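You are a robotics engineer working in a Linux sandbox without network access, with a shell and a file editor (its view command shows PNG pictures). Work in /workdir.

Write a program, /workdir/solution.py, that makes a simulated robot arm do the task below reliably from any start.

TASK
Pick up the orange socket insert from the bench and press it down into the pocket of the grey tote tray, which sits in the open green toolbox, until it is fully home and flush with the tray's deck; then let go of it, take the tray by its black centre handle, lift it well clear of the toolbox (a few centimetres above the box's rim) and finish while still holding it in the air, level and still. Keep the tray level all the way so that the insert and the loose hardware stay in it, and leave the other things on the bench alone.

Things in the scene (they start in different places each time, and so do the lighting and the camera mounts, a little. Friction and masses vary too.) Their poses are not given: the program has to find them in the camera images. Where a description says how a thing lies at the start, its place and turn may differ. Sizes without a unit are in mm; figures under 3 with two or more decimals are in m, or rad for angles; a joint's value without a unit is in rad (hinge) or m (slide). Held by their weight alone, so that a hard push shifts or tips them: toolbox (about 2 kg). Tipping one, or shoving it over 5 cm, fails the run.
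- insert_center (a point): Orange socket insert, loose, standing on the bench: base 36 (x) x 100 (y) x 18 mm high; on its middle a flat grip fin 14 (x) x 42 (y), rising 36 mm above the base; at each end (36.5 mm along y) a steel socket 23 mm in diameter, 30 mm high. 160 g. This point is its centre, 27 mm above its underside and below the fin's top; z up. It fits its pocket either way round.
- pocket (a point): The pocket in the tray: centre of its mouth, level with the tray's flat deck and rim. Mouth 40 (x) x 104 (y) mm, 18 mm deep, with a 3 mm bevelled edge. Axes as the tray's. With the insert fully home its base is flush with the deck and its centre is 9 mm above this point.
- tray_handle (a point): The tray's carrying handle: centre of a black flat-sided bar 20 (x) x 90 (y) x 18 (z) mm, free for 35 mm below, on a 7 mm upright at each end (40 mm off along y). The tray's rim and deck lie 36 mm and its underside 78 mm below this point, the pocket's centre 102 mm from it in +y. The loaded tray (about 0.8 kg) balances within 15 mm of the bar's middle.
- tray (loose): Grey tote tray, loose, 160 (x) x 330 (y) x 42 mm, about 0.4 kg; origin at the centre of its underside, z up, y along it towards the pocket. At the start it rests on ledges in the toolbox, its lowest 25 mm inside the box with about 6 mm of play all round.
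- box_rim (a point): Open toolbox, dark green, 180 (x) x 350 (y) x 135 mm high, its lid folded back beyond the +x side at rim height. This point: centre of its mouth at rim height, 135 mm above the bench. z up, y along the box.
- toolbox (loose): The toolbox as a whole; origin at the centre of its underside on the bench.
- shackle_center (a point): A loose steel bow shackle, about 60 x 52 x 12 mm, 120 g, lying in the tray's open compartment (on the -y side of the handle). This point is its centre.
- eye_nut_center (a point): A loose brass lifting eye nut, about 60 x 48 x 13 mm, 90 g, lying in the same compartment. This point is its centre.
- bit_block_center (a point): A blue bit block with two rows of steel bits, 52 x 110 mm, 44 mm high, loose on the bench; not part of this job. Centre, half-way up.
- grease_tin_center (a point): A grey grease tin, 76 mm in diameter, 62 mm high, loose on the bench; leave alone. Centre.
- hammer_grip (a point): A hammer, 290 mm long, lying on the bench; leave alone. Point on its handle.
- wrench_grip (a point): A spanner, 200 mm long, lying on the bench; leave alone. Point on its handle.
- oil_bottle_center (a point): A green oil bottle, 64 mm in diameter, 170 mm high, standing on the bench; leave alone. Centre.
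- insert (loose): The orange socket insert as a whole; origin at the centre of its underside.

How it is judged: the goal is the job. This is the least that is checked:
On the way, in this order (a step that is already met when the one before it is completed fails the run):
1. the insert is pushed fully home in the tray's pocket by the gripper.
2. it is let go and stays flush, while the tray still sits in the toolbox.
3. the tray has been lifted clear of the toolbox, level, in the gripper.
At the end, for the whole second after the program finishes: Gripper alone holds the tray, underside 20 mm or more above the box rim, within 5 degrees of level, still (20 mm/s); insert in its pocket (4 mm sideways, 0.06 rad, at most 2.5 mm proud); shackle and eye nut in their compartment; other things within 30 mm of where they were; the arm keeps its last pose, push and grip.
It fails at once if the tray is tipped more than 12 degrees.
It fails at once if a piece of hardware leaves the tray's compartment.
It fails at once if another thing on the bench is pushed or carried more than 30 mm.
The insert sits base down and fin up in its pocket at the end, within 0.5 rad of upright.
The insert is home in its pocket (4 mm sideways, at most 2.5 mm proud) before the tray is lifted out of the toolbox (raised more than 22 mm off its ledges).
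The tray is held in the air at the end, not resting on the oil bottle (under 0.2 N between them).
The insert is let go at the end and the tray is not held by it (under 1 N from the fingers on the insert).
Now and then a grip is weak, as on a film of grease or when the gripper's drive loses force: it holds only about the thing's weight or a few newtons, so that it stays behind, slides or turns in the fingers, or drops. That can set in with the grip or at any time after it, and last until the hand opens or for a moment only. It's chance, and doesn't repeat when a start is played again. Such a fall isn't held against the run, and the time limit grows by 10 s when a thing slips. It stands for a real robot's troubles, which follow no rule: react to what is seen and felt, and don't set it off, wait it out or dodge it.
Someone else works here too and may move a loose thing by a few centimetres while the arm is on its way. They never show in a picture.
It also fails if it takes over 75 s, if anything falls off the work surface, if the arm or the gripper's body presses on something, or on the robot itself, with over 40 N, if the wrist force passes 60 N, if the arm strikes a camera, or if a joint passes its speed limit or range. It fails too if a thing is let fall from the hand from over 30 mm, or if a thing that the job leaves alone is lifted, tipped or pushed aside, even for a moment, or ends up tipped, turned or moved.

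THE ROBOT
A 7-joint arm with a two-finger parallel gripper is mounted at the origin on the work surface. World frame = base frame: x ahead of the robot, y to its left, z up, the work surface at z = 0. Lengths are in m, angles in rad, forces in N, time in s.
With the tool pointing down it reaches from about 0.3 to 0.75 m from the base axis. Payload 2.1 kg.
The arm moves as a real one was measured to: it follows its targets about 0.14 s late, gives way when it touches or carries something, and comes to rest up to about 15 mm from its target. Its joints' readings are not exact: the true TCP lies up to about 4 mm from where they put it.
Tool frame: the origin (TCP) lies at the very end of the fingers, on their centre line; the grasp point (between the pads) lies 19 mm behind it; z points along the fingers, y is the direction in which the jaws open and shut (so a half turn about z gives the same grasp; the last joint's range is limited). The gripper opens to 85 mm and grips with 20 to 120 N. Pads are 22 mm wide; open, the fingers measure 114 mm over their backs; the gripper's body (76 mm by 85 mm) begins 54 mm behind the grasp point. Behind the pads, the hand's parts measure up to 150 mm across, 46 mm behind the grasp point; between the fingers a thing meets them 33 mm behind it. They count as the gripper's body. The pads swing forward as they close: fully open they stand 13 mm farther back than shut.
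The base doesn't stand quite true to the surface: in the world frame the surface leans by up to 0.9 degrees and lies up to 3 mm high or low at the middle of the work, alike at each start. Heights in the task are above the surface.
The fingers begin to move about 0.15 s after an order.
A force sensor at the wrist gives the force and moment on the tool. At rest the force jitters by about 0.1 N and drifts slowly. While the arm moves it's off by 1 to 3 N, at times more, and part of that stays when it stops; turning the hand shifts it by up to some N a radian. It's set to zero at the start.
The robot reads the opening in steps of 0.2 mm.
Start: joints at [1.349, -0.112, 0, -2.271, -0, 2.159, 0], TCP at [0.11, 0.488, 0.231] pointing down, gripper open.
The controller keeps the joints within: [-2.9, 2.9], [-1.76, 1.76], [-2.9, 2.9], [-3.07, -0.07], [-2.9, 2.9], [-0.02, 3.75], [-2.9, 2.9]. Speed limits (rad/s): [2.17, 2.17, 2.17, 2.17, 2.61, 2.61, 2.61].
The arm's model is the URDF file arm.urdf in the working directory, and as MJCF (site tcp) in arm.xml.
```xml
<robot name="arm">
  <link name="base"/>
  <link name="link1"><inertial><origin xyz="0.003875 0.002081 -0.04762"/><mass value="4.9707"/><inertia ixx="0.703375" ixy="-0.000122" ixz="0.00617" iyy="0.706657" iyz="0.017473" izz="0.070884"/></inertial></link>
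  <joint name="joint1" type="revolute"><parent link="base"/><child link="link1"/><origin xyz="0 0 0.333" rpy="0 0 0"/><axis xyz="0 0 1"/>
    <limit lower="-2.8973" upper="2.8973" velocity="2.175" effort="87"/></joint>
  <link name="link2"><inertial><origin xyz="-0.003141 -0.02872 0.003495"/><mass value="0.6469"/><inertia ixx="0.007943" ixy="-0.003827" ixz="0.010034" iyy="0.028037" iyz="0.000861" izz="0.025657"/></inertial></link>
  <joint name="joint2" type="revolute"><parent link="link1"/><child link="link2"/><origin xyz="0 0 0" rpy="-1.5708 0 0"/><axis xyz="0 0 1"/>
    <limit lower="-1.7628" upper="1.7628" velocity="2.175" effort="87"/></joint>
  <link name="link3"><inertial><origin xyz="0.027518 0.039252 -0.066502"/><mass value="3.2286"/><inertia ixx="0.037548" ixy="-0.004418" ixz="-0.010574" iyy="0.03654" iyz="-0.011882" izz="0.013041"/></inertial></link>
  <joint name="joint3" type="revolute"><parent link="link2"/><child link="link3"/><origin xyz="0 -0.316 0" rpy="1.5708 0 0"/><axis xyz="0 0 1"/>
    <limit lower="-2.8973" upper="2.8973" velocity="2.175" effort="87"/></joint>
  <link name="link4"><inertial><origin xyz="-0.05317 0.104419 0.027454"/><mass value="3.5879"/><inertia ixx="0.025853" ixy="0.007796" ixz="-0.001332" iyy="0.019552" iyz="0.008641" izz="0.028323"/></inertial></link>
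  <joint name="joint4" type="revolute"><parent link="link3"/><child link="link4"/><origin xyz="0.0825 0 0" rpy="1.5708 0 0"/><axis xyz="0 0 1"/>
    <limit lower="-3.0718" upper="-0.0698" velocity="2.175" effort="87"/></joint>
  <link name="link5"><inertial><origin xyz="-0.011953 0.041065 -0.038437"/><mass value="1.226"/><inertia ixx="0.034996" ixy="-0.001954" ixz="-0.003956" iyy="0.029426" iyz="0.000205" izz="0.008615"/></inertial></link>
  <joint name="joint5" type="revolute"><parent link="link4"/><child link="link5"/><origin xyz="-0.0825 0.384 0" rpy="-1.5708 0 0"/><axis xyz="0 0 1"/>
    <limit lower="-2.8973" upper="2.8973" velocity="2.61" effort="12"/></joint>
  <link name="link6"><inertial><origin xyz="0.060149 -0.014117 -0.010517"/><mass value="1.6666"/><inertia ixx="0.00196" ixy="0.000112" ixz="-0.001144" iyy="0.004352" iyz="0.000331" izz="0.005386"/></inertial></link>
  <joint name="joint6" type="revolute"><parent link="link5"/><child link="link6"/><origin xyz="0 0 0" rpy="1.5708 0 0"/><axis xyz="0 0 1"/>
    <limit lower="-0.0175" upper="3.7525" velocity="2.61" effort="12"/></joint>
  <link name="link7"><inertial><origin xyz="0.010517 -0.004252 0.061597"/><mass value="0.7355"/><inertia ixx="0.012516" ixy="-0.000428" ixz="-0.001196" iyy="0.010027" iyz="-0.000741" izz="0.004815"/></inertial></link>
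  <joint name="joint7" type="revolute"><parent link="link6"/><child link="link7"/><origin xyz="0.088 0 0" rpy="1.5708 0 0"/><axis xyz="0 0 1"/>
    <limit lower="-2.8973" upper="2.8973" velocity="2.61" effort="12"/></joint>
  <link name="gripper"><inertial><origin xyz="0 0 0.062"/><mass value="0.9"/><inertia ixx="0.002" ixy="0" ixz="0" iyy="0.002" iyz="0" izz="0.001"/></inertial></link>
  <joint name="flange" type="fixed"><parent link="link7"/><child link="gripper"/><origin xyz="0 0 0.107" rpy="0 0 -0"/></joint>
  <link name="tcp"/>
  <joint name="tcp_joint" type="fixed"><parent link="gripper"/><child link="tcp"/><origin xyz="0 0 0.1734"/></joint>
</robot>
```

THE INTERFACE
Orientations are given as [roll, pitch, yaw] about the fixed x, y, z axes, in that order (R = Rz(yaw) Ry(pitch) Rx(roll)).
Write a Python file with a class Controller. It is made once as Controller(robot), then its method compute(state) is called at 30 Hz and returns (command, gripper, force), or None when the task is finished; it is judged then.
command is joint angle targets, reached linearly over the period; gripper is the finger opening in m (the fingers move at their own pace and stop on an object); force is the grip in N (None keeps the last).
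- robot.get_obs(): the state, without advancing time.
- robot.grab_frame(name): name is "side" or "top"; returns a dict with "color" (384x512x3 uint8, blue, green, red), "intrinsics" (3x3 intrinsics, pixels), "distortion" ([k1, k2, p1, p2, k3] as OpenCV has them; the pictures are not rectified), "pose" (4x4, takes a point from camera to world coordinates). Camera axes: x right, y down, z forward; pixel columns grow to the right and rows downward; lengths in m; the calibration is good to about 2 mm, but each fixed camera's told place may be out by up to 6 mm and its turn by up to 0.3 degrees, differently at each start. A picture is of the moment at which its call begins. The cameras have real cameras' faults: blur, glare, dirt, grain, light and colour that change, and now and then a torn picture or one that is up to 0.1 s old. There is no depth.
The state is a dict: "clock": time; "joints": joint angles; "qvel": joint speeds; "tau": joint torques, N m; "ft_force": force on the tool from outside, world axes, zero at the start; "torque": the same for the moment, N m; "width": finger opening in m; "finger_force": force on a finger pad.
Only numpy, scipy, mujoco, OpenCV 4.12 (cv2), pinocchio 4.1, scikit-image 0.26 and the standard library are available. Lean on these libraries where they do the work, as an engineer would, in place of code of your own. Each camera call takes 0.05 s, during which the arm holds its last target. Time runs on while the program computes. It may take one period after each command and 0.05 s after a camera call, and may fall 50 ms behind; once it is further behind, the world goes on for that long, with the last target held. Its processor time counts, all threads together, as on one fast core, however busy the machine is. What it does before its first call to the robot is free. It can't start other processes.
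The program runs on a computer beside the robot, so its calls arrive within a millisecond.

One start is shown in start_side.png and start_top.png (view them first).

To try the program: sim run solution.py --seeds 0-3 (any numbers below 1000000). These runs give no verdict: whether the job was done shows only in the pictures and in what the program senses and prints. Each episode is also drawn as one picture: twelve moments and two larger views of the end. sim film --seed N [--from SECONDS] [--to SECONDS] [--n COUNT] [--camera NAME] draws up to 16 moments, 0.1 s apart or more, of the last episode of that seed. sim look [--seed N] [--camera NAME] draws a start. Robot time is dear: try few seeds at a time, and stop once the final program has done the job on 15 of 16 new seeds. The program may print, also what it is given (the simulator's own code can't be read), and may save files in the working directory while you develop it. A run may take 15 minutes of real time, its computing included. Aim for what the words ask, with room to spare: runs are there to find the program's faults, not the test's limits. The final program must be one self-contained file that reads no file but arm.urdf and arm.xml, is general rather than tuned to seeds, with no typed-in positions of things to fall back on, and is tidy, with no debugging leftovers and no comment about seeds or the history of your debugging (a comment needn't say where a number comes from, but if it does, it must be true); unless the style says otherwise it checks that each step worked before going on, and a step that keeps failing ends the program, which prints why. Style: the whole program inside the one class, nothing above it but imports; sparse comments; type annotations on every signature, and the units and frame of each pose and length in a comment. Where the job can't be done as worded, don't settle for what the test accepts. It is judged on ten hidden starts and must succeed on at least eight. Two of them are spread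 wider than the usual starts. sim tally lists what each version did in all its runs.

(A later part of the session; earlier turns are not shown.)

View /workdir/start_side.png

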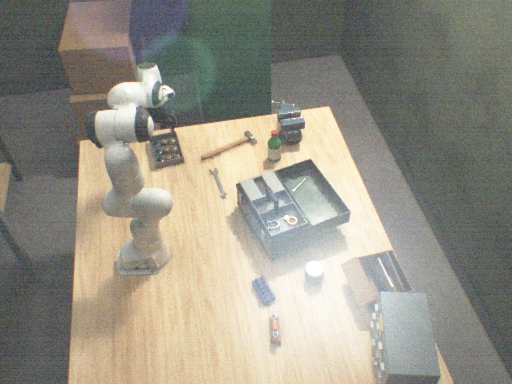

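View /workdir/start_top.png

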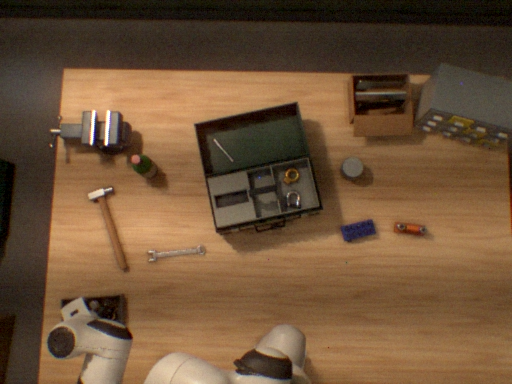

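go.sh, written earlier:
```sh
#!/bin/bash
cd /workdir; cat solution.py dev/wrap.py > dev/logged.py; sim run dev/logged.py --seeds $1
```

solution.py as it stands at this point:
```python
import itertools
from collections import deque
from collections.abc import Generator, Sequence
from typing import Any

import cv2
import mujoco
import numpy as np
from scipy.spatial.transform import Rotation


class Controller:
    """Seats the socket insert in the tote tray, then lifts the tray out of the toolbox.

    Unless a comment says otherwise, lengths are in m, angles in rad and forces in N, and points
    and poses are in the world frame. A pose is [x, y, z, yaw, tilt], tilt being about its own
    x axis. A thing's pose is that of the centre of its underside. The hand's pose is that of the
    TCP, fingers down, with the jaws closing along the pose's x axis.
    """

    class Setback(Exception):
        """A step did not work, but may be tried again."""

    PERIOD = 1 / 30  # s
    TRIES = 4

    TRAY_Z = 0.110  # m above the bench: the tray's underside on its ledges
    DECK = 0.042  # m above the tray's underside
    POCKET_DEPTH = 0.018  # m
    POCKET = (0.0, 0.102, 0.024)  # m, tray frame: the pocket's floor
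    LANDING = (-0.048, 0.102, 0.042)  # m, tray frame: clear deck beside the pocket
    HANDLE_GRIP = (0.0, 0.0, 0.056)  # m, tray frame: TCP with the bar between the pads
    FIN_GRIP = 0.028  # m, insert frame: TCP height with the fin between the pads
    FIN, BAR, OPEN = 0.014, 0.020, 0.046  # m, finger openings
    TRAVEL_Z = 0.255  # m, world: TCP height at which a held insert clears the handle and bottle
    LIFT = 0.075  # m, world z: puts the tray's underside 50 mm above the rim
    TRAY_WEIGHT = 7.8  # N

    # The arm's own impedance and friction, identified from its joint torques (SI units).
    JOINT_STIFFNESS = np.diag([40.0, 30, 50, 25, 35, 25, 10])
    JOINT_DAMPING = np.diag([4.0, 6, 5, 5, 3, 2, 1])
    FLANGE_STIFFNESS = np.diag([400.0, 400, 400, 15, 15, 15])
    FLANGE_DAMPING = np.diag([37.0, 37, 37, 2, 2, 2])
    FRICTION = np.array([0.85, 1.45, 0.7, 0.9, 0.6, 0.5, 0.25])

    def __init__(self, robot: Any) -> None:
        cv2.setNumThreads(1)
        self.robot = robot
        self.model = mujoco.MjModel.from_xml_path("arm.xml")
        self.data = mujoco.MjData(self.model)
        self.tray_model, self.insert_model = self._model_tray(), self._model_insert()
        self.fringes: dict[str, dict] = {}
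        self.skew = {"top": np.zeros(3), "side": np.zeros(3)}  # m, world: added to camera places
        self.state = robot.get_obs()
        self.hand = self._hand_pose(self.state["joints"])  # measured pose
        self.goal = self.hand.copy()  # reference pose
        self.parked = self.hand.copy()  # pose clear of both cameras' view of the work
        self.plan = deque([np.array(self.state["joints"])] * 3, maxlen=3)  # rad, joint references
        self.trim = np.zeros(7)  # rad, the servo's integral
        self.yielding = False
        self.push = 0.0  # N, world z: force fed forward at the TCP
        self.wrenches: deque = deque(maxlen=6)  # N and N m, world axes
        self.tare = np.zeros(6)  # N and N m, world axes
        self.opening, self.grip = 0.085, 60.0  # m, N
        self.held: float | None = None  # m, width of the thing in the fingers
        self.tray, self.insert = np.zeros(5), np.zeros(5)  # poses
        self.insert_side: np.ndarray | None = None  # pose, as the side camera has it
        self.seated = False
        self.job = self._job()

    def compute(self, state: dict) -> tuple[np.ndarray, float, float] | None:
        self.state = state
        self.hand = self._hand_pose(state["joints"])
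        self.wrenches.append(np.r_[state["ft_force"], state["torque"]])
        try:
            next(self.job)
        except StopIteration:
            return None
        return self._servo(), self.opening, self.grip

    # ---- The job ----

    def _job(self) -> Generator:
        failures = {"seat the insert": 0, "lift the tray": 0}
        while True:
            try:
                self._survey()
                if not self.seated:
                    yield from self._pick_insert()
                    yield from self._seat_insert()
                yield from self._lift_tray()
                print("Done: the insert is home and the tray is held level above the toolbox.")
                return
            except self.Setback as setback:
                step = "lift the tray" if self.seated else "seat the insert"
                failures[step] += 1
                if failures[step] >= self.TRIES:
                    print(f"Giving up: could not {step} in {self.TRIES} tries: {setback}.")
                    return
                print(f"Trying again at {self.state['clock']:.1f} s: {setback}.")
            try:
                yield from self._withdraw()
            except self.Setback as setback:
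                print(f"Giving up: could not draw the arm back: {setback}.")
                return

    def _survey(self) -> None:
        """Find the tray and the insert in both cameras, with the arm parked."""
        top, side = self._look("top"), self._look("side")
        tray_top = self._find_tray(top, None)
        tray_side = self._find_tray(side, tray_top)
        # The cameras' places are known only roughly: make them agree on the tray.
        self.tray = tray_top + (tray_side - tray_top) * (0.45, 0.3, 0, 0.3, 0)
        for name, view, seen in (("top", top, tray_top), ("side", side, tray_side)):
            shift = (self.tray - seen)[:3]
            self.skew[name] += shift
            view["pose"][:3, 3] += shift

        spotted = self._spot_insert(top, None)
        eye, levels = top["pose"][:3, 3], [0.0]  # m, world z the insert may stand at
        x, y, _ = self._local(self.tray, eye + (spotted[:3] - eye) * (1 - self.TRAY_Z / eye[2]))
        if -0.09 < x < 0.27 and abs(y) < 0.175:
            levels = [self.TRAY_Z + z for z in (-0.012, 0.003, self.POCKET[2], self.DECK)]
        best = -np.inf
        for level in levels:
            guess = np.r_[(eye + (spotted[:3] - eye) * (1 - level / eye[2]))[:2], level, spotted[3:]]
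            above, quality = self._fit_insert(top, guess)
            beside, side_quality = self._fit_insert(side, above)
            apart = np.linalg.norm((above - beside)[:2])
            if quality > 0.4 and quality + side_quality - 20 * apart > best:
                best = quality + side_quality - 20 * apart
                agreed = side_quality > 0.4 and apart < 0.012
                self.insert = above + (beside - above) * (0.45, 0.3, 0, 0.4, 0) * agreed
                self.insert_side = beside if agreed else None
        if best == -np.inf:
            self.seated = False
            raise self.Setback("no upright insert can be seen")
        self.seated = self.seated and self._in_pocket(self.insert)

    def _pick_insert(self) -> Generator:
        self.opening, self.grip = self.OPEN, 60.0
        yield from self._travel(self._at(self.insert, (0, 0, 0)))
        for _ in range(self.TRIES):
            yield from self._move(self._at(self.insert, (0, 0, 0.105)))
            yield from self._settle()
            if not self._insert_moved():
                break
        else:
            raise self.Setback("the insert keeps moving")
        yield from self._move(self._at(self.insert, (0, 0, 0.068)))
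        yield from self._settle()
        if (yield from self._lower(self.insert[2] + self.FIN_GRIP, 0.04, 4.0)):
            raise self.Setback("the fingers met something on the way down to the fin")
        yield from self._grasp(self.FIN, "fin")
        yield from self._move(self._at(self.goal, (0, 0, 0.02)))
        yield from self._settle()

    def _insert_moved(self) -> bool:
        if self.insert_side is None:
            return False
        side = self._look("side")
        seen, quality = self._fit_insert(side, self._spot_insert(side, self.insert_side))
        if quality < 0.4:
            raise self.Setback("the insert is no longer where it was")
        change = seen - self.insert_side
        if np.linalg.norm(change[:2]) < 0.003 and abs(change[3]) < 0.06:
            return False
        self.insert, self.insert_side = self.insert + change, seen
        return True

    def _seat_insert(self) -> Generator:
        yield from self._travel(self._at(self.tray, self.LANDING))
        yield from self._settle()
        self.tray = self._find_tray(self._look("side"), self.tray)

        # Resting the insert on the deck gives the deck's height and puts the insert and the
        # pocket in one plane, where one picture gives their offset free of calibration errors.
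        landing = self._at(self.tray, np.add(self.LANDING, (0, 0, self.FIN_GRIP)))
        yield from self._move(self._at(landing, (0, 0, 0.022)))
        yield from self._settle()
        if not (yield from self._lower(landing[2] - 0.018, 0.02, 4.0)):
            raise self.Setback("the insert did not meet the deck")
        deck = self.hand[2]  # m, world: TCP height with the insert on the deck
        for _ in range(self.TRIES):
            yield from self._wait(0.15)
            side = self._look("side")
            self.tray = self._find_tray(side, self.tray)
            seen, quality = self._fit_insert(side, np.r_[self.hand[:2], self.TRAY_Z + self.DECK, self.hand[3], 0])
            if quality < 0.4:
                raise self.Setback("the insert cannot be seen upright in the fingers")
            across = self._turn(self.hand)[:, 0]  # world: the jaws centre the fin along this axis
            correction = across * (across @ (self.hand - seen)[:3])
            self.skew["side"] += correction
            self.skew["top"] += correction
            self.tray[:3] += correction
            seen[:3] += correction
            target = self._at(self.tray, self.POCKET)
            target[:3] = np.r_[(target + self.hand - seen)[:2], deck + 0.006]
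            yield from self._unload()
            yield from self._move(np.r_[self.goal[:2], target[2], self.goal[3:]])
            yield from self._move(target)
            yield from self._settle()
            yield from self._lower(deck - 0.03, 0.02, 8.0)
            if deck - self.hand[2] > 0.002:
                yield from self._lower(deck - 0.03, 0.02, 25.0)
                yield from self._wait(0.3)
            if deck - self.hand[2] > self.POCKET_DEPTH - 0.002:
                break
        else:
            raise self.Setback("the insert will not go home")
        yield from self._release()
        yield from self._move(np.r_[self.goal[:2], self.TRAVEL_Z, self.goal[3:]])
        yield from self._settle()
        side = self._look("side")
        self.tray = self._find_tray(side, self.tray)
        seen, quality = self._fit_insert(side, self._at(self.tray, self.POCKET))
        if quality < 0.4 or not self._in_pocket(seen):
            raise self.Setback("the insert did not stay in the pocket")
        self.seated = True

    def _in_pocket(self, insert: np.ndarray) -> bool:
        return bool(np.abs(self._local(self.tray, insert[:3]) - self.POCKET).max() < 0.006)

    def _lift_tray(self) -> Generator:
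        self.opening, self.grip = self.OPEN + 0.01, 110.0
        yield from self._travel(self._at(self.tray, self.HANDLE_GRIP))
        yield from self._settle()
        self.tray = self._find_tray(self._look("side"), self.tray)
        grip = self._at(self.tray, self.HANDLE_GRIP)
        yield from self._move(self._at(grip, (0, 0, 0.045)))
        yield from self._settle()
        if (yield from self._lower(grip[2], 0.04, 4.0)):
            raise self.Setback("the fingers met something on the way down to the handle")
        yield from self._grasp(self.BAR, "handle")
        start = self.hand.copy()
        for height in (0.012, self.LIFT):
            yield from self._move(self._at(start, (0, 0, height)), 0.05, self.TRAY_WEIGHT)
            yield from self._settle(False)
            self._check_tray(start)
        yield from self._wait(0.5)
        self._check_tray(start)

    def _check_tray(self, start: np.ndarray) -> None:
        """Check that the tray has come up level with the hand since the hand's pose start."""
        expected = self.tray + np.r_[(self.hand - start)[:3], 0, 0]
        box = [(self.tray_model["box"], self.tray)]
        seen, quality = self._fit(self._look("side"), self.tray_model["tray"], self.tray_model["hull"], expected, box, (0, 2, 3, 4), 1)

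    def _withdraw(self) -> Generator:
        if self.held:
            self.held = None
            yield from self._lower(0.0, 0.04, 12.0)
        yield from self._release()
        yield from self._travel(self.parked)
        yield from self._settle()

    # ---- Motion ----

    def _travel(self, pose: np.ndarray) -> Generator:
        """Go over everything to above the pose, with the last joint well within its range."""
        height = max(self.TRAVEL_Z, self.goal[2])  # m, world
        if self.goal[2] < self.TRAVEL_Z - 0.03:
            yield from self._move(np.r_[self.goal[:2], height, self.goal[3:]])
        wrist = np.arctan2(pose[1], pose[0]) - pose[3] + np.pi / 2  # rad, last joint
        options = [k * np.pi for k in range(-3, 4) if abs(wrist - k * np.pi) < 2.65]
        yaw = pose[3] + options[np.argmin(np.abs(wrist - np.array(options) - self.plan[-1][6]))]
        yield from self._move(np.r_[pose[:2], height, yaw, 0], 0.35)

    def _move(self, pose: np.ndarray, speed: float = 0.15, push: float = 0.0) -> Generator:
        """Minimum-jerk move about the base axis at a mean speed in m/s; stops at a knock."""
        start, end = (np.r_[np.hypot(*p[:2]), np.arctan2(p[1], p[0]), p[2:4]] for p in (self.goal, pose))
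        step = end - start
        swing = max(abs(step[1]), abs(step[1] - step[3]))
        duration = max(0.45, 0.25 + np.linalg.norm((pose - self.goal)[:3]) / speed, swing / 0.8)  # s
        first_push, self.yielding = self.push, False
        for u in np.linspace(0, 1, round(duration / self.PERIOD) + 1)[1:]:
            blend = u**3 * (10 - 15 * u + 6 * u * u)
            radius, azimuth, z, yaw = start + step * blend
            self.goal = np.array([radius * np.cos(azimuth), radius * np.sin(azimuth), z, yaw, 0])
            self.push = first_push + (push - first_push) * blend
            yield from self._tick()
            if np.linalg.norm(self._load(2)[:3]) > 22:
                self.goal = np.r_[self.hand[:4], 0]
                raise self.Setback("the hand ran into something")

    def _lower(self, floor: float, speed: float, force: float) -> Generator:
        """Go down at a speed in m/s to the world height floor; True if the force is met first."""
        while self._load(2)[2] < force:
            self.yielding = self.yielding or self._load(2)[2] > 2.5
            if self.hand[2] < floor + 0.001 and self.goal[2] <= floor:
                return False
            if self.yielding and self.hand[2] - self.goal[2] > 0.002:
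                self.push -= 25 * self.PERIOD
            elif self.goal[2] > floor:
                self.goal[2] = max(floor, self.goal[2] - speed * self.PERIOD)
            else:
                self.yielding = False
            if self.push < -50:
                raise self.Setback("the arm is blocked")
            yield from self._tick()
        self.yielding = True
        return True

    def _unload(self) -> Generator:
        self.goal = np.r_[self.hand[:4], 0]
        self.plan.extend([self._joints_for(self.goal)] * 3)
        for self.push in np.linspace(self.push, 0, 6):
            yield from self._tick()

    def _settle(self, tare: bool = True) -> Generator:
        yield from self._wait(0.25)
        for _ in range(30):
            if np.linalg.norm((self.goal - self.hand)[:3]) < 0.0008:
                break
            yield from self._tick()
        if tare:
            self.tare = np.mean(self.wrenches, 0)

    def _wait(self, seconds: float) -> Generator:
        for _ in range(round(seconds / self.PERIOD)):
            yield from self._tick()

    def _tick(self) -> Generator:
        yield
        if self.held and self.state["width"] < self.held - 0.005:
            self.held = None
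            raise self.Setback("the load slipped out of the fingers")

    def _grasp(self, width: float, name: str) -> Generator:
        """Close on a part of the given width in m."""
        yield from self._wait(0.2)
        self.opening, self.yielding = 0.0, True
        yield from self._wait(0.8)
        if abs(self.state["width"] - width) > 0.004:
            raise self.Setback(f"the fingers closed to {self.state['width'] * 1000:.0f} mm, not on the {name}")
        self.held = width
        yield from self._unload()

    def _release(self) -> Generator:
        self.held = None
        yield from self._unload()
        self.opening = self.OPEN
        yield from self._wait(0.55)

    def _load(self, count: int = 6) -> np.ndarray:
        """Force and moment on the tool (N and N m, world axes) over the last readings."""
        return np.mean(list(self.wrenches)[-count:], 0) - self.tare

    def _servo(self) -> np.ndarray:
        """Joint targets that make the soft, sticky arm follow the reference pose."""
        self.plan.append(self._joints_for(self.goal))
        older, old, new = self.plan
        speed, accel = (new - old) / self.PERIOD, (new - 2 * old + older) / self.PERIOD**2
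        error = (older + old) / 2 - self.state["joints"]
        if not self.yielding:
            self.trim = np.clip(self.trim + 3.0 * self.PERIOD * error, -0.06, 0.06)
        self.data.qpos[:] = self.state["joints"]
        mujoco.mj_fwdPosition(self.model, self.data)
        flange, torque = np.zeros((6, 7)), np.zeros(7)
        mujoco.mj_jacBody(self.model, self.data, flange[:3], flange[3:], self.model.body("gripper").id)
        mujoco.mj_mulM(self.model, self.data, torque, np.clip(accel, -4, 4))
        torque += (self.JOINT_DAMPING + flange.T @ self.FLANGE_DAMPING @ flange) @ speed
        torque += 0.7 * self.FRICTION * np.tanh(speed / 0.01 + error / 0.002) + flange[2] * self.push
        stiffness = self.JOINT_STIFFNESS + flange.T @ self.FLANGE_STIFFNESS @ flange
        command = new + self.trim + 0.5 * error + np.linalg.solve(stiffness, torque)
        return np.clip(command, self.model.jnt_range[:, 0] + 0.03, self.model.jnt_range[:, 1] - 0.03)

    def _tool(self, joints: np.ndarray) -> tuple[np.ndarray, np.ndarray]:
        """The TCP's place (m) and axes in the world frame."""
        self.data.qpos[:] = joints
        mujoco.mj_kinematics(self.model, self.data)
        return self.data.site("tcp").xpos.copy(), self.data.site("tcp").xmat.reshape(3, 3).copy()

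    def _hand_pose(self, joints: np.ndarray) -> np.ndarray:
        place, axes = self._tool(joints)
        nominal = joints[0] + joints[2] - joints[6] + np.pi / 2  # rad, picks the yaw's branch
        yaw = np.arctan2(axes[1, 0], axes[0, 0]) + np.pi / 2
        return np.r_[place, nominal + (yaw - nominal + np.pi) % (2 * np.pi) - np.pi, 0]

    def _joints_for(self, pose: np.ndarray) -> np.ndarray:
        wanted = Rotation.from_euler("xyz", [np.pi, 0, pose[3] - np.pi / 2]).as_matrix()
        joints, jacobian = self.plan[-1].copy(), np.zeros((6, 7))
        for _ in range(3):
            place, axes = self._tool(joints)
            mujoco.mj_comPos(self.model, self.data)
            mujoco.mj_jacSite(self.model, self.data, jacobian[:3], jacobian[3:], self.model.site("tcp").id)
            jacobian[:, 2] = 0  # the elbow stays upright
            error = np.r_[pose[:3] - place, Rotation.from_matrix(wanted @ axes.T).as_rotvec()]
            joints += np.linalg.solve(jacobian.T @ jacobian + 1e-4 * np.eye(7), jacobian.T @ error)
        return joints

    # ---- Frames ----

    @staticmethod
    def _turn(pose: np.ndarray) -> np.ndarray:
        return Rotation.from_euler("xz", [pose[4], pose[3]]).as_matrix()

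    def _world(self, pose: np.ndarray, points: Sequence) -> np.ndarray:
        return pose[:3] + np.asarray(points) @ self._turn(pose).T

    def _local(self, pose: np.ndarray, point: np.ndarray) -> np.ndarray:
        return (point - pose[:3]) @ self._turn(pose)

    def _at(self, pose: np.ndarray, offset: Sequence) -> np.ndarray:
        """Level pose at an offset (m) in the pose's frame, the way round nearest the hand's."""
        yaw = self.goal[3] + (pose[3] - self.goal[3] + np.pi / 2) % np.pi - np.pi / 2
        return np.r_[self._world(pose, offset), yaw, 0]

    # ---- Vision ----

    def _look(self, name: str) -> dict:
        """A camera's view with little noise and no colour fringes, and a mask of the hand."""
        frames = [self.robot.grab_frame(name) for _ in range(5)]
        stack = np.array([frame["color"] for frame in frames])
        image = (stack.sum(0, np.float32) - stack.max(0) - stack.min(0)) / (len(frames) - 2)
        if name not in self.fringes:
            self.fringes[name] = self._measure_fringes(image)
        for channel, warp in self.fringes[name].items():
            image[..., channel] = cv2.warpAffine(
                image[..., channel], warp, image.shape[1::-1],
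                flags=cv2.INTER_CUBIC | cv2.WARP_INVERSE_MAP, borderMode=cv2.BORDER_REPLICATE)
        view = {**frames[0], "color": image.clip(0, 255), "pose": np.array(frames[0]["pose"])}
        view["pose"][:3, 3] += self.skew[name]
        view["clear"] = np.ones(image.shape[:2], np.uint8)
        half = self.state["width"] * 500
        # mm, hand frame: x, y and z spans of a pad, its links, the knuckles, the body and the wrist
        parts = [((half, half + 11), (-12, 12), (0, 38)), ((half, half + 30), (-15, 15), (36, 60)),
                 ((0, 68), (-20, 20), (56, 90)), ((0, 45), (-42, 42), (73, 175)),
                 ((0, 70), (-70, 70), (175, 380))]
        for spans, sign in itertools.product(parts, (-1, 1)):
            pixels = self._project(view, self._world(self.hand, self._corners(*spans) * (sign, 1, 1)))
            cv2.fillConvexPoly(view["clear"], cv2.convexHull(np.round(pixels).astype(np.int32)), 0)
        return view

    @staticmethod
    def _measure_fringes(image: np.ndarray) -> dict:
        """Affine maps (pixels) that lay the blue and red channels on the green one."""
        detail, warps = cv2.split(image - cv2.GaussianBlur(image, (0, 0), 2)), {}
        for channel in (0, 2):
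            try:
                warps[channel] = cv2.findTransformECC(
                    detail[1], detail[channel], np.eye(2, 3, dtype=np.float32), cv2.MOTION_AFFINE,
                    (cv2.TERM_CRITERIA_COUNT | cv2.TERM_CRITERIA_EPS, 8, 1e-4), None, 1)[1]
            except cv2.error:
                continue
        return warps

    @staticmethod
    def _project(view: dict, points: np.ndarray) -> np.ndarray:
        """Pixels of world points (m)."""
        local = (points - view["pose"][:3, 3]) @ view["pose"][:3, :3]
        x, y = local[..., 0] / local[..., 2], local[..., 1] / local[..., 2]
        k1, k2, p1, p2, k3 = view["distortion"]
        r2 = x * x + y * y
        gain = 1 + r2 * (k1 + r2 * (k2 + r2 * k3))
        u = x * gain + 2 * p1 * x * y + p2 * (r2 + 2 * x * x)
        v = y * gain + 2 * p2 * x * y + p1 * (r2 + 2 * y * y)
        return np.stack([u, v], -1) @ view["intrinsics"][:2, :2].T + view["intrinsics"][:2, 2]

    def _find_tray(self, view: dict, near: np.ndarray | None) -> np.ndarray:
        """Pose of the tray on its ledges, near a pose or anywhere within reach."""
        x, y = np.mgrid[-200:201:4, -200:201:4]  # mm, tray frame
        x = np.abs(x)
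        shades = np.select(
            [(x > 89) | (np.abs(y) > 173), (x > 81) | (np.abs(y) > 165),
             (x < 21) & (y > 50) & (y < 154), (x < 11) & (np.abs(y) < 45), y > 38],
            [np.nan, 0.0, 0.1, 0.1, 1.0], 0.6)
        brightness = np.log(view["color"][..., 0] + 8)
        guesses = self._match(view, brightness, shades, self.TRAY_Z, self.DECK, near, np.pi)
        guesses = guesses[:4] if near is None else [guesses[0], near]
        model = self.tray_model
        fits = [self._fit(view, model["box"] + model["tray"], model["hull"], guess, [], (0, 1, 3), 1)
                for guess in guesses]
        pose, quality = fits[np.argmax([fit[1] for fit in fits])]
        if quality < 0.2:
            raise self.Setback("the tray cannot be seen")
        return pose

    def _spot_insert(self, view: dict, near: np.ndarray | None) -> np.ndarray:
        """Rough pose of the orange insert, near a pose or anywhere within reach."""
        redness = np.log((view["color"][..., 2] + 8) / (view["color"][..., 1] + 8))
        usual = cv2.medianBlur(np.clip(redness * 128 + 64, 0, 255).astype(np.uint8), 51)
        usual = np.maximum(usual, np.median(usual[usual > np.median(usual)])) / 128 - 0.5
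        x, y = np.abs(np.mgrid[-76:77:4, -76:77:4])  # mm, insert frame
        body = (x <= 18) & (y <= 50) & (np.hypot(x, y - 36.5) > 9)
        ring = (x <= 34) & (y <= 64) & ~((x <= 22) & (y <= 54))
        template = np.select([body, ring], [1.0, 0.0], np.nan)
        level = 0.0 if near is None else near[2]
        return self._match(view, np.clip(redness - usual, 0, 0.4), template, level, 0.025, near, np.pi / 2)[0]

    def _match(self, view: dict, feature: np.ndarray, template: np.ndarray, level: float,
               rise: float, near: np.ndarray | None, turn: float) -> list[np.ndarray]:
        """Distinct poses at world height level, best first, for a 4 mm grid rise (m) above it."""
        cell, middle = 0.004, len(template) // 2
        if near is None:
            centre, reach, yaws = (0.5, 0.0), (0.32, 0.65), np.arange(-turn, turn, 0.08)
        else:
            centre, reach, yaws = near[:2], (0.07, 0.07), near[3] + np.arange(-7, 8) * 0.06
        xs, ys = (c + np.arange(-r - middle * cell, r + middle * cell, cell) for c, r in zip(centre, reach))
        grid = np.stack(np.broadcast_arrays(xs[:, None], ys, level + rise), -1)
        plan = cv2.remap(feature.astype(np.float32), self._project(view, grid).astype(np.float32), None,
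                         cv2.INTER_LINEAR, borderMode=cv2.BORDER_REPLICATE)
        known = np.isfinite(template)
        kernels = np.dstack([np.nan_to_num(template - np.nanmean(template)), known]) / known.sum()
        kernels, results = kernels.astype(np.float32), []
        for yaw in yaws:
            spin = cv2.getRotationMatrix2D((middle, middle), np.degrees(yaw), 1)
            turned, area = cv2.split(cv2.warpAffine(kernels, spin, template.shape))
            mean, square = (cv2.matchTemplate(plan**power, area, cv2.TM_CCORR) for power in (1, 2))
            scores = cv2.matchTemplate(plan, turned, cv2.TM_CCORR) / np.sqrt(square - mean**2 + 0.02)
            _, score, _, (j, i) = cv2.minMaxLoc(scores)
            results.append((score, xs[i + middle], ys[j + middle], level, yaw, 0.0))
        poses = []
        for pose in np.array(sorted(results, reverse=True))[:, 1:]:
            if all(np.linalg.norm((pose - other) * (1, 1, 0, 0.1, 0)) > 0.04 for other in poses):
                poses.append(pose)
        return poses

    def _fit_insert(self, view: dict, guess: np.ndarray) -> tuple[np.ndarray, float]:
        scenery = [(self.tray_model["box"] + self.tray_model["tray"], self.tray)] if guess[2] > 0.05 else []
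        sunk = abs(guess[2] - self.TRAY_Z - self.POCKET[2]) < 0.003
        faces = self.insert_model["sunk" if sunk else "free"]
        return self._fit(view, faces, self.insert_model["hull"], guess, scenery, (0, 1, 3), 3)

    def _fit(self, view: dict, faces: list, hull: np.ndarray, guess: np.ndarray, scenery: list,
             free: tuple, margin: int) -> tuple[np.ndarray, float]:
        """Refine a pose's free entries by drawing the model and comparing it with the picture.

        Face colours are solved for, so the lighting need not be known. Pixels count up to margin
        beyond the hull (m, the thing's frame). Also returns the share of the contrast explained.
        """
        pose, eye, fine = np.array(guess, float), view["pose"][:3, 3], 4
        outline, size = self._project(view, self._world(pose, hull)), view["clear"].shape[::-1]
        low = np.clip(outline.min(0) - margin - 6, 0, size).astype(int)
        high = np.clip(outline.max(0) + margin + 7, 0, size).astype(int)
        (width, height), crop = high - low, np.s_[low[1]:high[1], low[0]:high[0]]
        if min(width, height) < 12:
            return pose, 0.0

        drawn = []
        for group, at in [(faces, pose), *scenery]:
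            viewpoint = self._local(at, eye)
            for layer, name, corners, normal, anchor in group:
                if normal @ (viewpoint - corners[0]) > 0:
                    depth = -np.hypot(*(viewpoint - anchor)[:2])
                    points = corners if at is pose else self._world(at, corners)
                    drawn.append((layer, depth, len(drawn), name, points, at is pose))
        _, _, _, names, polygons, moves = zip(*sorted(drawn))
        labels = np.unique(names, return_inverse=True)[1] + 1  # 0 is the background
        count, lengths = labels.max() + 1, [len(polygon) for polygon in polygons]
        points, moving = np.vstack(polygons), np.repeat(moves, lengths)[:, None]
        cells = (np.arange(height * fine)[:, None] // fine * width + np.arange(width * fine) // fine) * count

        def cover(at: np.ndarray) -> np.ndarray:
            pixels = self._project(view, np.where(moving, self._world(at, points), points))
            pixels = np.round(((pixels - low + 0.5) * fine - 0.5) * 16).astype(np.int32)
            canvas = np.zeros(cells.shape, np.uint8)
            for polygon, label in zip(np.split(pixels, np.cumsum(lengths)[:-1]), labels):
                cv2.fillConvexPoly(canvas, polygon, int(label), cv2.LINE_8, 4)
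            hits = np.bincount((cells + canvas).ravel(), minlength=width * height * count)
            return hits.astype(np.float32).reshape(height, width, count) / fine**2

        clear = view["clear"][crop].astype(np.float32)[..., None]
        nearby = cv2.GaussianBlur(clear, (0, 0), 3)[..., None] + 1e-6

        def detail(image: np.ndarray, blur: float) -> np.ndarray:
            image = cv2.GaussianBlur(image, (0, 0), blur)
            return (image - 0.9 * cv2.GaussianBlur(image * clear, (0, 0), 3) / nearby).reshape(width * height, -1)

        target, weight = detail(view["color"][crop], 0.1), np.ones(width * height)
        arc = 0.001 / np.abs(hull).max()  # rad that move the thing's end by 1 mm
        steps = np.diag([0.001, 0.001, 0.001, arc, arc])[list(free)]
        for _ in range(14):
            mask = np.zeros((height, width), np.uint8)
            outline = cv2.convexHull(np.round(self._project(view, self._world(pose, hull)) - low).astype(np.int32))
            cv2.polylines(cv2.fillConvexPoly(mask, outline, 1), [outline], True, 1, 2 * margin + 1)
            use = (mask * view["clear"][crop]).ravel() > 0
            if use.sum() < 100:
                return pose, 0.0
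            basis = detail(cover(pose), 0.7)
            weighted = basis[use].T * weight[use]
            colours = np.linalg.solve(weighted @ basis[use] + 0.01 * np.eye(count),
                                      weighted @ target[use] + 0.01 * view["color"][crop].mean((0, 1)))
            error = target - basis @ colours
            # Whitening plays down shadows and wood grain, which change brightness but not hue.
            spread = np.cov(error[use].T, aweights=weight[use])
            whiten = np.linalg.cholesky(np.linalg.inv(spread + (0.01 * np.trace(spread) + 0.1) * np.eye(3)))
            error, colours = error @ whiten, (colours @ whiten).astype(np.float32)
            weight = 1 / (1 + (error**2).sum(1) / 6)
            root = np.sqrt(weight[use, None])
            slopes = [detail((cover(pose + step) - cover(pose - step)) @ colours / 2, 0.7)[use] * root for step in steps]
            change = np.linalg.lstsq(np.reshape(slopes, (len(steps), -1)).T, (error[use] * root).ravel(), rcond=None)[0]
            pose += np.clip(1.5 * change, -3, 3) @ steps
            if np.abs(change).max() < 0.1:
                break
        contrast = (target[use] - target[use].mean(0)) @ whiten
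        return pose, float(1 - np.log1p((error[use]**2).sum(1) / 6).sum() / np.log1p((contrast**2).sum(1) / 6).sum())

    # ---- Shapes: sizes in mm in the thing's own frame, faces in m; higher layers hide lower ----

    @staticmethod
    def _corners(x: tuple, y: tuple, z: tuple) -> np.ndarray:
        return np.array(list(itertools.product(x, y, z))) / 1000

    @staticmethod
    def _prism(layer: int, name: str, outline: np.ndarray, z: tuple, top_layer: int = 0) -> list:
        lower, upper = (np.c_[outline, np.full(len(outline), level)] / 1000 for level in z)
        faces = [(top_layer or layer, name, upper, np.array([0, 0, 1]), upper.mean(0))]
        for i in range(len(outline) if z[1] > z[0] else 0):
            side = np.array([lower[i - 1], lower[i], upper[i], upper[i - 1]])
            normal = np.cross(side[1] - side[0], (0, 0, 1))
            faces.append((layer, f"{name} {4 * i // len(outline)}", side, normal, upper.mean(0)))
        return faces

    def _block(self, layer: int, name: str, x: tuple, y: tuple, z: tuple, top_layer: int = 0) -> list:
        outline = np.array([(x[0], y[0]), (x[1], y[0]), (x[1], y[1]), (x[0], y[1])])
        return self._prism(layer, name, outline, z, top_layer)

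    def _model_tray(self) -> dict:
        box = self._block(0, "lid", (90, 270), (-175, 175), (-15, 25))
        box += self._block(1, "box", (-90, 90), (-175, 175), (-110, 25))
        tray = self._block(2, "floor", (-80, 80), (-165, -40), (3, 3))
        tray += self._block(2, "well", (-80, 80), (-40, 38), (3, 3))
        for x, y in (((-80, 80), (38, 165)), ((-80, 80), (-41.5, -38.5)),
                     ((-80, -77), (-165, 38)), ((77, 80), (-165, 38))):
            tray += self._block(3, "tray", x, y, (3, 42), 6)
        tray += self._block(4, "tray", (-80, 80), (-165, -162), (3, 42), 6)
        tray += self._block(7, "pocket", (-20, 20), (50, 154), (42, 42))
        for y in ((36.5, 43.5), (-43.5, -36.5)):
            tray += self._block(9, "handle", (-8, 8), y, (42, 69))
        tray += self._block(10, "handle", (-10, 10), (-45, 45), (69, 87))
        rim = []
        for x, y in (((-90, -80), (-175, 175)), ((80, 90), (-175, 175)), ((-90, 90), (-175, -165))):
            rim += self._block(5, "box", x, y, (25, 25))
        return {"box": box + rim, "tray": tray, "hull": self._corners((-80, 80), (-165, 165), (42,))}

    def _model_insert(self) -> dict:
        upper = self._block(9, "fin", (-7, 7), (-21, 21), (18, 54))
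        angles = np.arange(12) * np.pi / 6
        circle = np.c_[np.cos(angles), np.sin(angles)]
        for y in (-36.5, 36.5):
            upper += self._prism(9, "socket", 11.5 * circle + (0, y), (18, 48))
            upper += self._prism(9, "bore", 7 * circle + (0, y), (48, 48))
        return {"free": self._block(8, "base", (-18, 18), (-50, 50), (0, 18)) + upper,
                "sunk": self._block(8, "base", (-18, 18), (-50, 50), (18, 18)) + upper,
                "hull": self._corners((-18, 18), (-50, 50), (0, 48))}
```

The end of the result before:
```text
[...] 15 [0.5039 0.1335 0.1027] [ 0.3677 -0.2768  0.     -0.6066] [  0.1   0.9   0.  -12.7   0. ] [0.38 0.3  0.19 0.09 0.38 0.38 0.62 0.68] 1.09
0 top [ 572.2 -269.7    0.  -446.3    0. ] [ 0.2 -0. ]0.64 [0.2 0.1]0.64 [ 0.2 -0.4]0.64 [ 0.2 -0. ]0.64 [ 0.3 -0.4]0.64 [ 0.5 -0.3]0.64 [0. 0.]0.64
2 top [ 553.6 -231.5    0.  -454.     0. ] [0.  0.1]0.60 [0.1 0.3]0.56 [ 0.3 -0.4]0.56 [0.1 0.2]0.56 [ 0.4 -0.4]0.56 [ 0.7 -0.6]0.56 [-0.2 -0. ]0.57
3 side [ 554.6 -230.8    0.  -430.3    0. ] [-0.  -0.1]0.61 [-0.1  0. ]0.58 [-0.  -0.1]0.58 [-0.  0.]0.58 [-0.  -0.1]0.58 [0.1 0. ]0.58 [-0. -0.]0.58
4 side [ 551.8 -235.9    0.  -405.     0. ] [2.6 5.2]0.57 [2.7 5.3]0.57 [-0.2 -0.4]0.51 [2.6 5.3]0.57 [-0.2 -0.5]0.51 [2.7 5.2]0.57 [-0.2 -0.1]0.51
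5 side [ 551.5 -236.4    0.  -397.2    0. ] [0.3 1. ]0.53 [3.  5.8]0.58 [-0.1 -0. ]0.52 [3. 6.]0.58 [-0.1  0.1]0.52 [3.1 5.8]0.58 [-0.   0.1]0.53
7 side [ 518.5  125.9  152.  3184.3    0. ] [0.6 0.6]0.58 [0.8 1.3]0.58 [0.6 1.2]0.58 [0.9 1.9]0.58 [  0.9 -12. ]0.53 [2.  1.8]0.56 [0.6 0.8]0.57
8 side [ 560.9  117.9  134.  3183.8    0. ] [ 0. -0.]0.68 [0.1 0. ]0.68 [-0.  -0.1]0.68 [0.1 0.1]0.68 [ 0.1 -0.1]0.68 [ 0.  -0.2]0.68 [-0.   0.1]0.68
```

```bash
cd /workdir; python - <<'E'
s=open('solution.py').read()
def rep(a,b,n=1):
    global s
    assert s.count(a)>=1,a
    s=s.replace(a,b)
def between(a,b,new):
    global s
    i=s.index(a);j=s.index(b,i);s=s[:i]+new+s[j:]
rep('''        self.tray, self.insert = np''','''        self.rest = self.hand.copy()  # hand pose that sets the held thing down
        self.tray, self.insert = np''')
between('    def _job(','    def _survey(','''    def _job(self) -> Generator:
        failures = {"seat the insert": 0, "lift the tray": 0}
        while True:
            try:
                if any(failures.values()):
                    yield from self._withdraw()
                if not self.seated:
                    self._survey()
                    yield from self._pick_insert()
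                    yield from self._seat_insert()
                yield from self._check_seated()
                yield from self._lift_tray()
                print("Done: the insert is home and the tray is held level above the toolbox.")
                return
            except self.Setback as setback:
                step = "lift the tray" if self.seated else "seat the insert"
                failures[step] += 1
                if failures[step] == self.TRIES:
                    print(f"Giving up: could not {step} in {self.TRIES} tries: {setback}.")
                    return
                print(f"Trying again at {self.state['clock']:.1f} s: {setback}.")

''')
rep('''            self.seated = False
            raise self.Setback("no upright insert can be seen")
        self.seated = self.seated and self._in_pocket(self.insert)
''','''            raise self.Setback("no upright insert can be seen")
''')
rep('''        yield from self._move(self._at(self.goal, (0, 0, 0.02)))
        yield from self._settle()

''','''        yield from self._move(self._at(self.goal, (0, 0, 0.012)))
        yield from self._settle(False)
        if self._load()[2] > -0.6 * self.INSERT_WEIGHT:
            raise self.Setback("the insert stayed behind")

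''')
rep("    TRAY_WEIGHT = 7.8  # N","    INSERT_WEIGHT, TRAY_WEIGHT = 1.6, 7.8  # N")
between('    def _seat_insert(','    # ---- Motion','''    def _seat_insert(self) -> Generator:
        # Resting the insert on the deck gives the deck's height and puts the insert and the
        # pocket in one plane, where one picture gives their offset free of calibration errors.
        landing = np.add(self.LANDING, (0, 0, self.FIN_GRIP))  # m, tray frame: TCP
        yield from self._travel(self._at(self.tray, landing))
        self.rest = self._at(self.tray, landing)
        yield from self._settle()
        self.tray = self._find_tray(self._look("side"), self.tray)
        self.rest = self._at(self.tray, landing)
        yield from self._move(self._at(self.rest, (0, 0, 0.028)))
        yield from self._settle()
        if not (yield from self._lower(self.rest[2] - 0.018, 0.025, 4.0)):
            raise self.Setback("the insert did not meet the deck")
        deck = self.hand[2]  # m, world: TCP height with the insert on the deck
        yield from self._wait(0.15)
        target = self._aim_at_pocket()
        target[2] = deck + 0.007
        for _ in range(self.TRIES):
            yield from self._unload()
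            yield from self._move(np.r_[self.goal[:2], target[2], self.goal[3:]])
            yield from self._move(target)
            yield from self._settle()
            yield from self._lower(deck - 0.04, 0.02, 8.0)
            if deck - self.hand[2] > 0.002:
                yield from self._lower(deck - 0.04, 0.02, 22.0)
            yield from self._wait(0.25)
            if deck - self.hand[2] > self.POCKET_DEPTH - 0.002:
                yield from self._release()
                return
            # One end has caught on the rim: the moment about the insert's underside tells which.
            load, (across, along, _) = self._load(), self._turn(self.hand).T
            moment = load[3:] + np.cross((0, 0, self.SENSOR_RISE), load[:3])
            target[:3] -= 0.005 * np.sign(moment @ across) * along
        raise self.Setback("the insert will not go home")

    def _aim_at_pocket(self) -> np.ndarray:
        """Hand pose that puts the insert, now held on the deck, over the pocket."""
        side = self._look("side")
        self.tray = self._find_tray(side, self.tray)
        guess = np.r_[self.hand[:2], self.TRAY_Z + self.DECK, self.hand[3], 0]
        # The insert's near end is in front of the fingers, so it is not hidden by them.
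        towards = np.sign(self._local(guess, side["pose"][:3, 3])[1])
        near_end = self._world(guess, self._corners((-12, 12), (25 * towards, 50 * towards), (0, 48)))
        cv2.fillConvexPoly(side["clear"], self._outline(side, near_end), 1)
        seen, quality = self._fit_insert(side, guess)
        if quality < 0.4:
            raise self.Setback("the insert cannot be seen upright in the fingers")
        target = self._at(self.tray, self.POCKET)
        target[:2] += (self.hand - seen)[:2]
        # The jaws centre the fin, so any offset across them is the cameras' error.
        across = self._turn(self.hand)[:, 0]
        correction = across * (across @ (self.hand - seen)[:3])
        for place in (*self.skew.values(), self.tray[:3]):
            place += correction
        return target

    def _check_seated(self) -> Generator:
        yield from self._travel(self._at(self.tray, self.POCKET))
        yield from self._settle()
        self.seated, side = False, self._look("side")
        self.tray = self._find_tray(side, self.tray)
        seen, quality = self._fit_insert(side, self._at(self.tray, self.POCKET))
        if quality < 0.4 or np.abs(self._local(self.tray, seen[:3]) - self.POCKET).max() > 0.007:
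            raise self.Setback("the insert is not sitting in the pocket")
        self.seated = True

    def _lift_tray(self) -> Generator:
        self.opening, self.grip = self.OPEN + 0.01, 110.0
        yield from self._move(self._at(self.tray, np.add(self.HANDLE_GRIP, (0, 0, 0.065))))
        yield from self._settle()
        self.tray = self._find_tray(self._look("side"), self.tray)
        grip = self._at(self.tray, self.HANDLE_GRIP)
        yield from self._move(self._at(grip, (0, 0, 0.045)))
        yield from self._settle()
        if (yield from self._lower(grip[2], 0.04, 4.0)):
            raise self.Setback("the fingers met something on the way down to the handle")
        yield from self._grasp(self.BAR, "handle")
        for height in (0.012, self.LIFT):
            yield from self._move(self._at(self.rest, (0, 0, height)), self.TRAY_WEIGHT)
            yield from self._settle(False)
            self._check_tray()
        yield from self._wait(0.3)
        self._check_tray()

    def _check_tray(self) -> None:
        """Check that the tray hangs from the hand, level and without having slid."""
        if self._load()[2] > -0.6 * self.TRAY_WEIGHT:
            raise self.Setback("the hand is not bearing the tray's weight")
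        expected = self.tray + np.r_[(self.hand - self.rest)[:3], 0, 0]
        model = self.tray_model
        seen, quality = self._fit(self._look("side"), model["tray"], model["hull"], expected,
                                  [(model["box"], self.tray)], (0, 2, 3, 4), 1)
        if quality < 0.15 or expected[2] - seen[2] > 0.011 or abs(seen[4]) > 0.05:
            raise self.Setback("the tray has slid or turned in the fingers")

    def _withdraw(self) -> Generator:
        """Set down what is held, let go, and clear the cameras' view if the insert is not home."""
        held, self.held = self.held, None
        if held:
            yield from self._move(np.r_[self.rest[:2], self.goal[2], self.rest[3:]], self.push)
            if self.goal[2] > self.rest[2] + 0.03:
                yield from self._move(self._at(self.rest, (0, 0, 0.02)), self.push)
            yield from self._lower(self.rest[2] - 0.004, 0.03, 4.0)
        yield from self._release()
        if not self.seated:
            yield from self._travel(self.parked)
            yield from self._settle()

''')
rep("    TRAVEL_Z =","    SENSOR_RISE = 0.2  # m, from a held insert's underside up to the flange\n    TRAVEL_Z =")
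rep("yaw, 0], 0.35)","yaw, 0])")
rep('''pose: np.ndarray, speed: float = 0.15, push: float = 0.0) -> Generator:
        """Minimum-jerk move about the base axis at a mean speed in m/s; stops at a knock."""''','''pose: np.ndarray, push: float = 0.0) -> Generator:
        """Minimum-jerk move about the base axis, ending with the given push; stops at a knock."""''')
rep('''        duration = max(0.45, 0.25 + np.linalg.norm((pose - self.goal)[:3]) / speed, swing / 0.8)  # s
''','''        distance = np.linalg.norm((pose - self.goal)[:3])
        if distance < 0.0005 and swing < 0.005:
            return
        duration = max(0.35, min(3.3 * distance**0.5, 0.8 + distance / 0.45), swing / 0.8)  # s
        duration *= 1.7 if push else 1.0
''')
rep('''        self.held = width
''','''        self.held, self.rest = width, self.hand.copy()
''')
rep('''            pixels = self._project(view, self._world(self.hand, self._corners(*spans) * (sign, 1, 1)))
            cv2.fillConvexPoly(view["clear"], cv2.convexHull(np.round(pixels).astype(np.int32)), 0)
''','''            corners = self._world(self.hand, self._corners(*spans) * (sign, 1, 1))
            cv2.fillConvexPoly(view["clear"], self._outline(view, corners), 0)
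''')
rep('''    def _find_tray(''','''    def _outline(self, view: dict, points: np.ndarray) -> np.ndarray:
        """Convex outline in whole pixels of world points (m)."""
        return cv2.convexHull(np.round(self._project(view, points)).astype(np.int32))

    def _find_tray(''')
rep("cv2.convexHull(np.round(self._project(view, self._world(pose, hull)) - low).astype(np.int32))","self._outline(view, self._world(pose, hull)) - low.astype(np.int32)")
rep('''        return self._fit(view, faces, self.insert_model["hull"], guess, scenery, (0, 1, 3), 3)
''','''        starts = [np.r_[self._world(guess, (0, y, 0)), guess[3:]] for y in (0, -0.005, 0.005)]
        fits = [self._fit(view, faces, self.insert_model["hull"], start, scenery, (0, 1, 3), 3) for start in starts]
        return fits[np.argmax([quality - 2 * np.linalg.norm((pose - guess)[:2]) for pose, quality in fits])]
''')
rep("        for _ in range(14):","        for iteration in range(14):")
rep("if np.abs(change).max() < 0.1:","if iteration > 1 and np.abs(change).max() < 0.1:")
open('solution.py','w').write(s)
E
dev/go.sh 0-5
```

```text
seed 0: ran (40.58 s, 1.44 s of it while the program computed)
  peaks (forces smoothed over 0.04 s; joint_speed as a share of its limit): {'wrist_N': 21.85, 'joint_speed': 0.55}
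  printed:
    Done: the insert is home and the tray is held level above the toolbox.
    log 53a06f
seed 1: ran (37.09 s, 1.62 s of it while the program computed)
  peaks (forces smoothed over 0.04 s; joint_speed as a share of its limit): {'wrist_N': 21.76, 'joint_speed': 0.6}
  printed:
    Done: the insert is home and the tray is held level above the toolbox.
    log cda8c1
seed 2: ran (39.58 s, 1.46 s of it while the program computed)
  peaks (forces smoothed over 0.04 s; joint_speed as a share of its limit): {'wrist_N': 24.19, 'joint_speed': 0.62}; upsets: ['insert was moved 19 mm at 5.0 s']
  printed:
    Done: the insert is home and the tray is held level above the toolbox.
    log 2d3edb
seed 3: ran (39.35 s, 1.47 s of it while the program computed)
  peaks (forces smoothed over 0.04 s; joint_speed as a share of its limit): {'wrist_N': 25.03, 'joint_speed': 0.56}; upsets: ['insert was moved 25 mm at 3.6 s']
  printed:
    Done: the insert is home and the tray is held level above the toolbox.
    log bbf382
seed 4: ran (39.32 s, 1.52 s of it while the program computed)
  peaks (forces smoothed over 0.04 s; joint_speed as a share of its limit): {'wrist_N': 24.4, 'joint_speed': 0.61}
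  printed:
    Done: the insert is home and the tray is held level above the toolbox.
    log 438618
seed 5: ran (41.89 s, 3.96 s of it while the program computed)
  peaks (forces smoothed over 0.04 s; joint_speed as a share of its limit): {'wrist_N': 1.49, 'joint_speed': 0.54}
  printed:
    Trying again at 5.9 s: the insert is no longer where it was.
    Trying again at 17.4 s: the insert is no longer where it was.
    Trying again at 28.8 s: the insert is no longer where it was.
    Giving up: could not seat the insert in 4 tries: the insert is no longer where it was.
    log a4cf44
seed 0 drawn, picture: /workdir/pics/film_25_0.png
seed 1 drawn, picture: /workdir/pics/film_25_1.png
seed 2 drawn, picture: /workdir/pics/film_25_2.png
seed 3 drawn, picture: /workdir/pics/film_25_3.png
seed 4 drawn, picture: /workdir/pics/film_25_4.png
seed 5 drawn, picture: /workdir/pics/film_25_5.png
6 run
```

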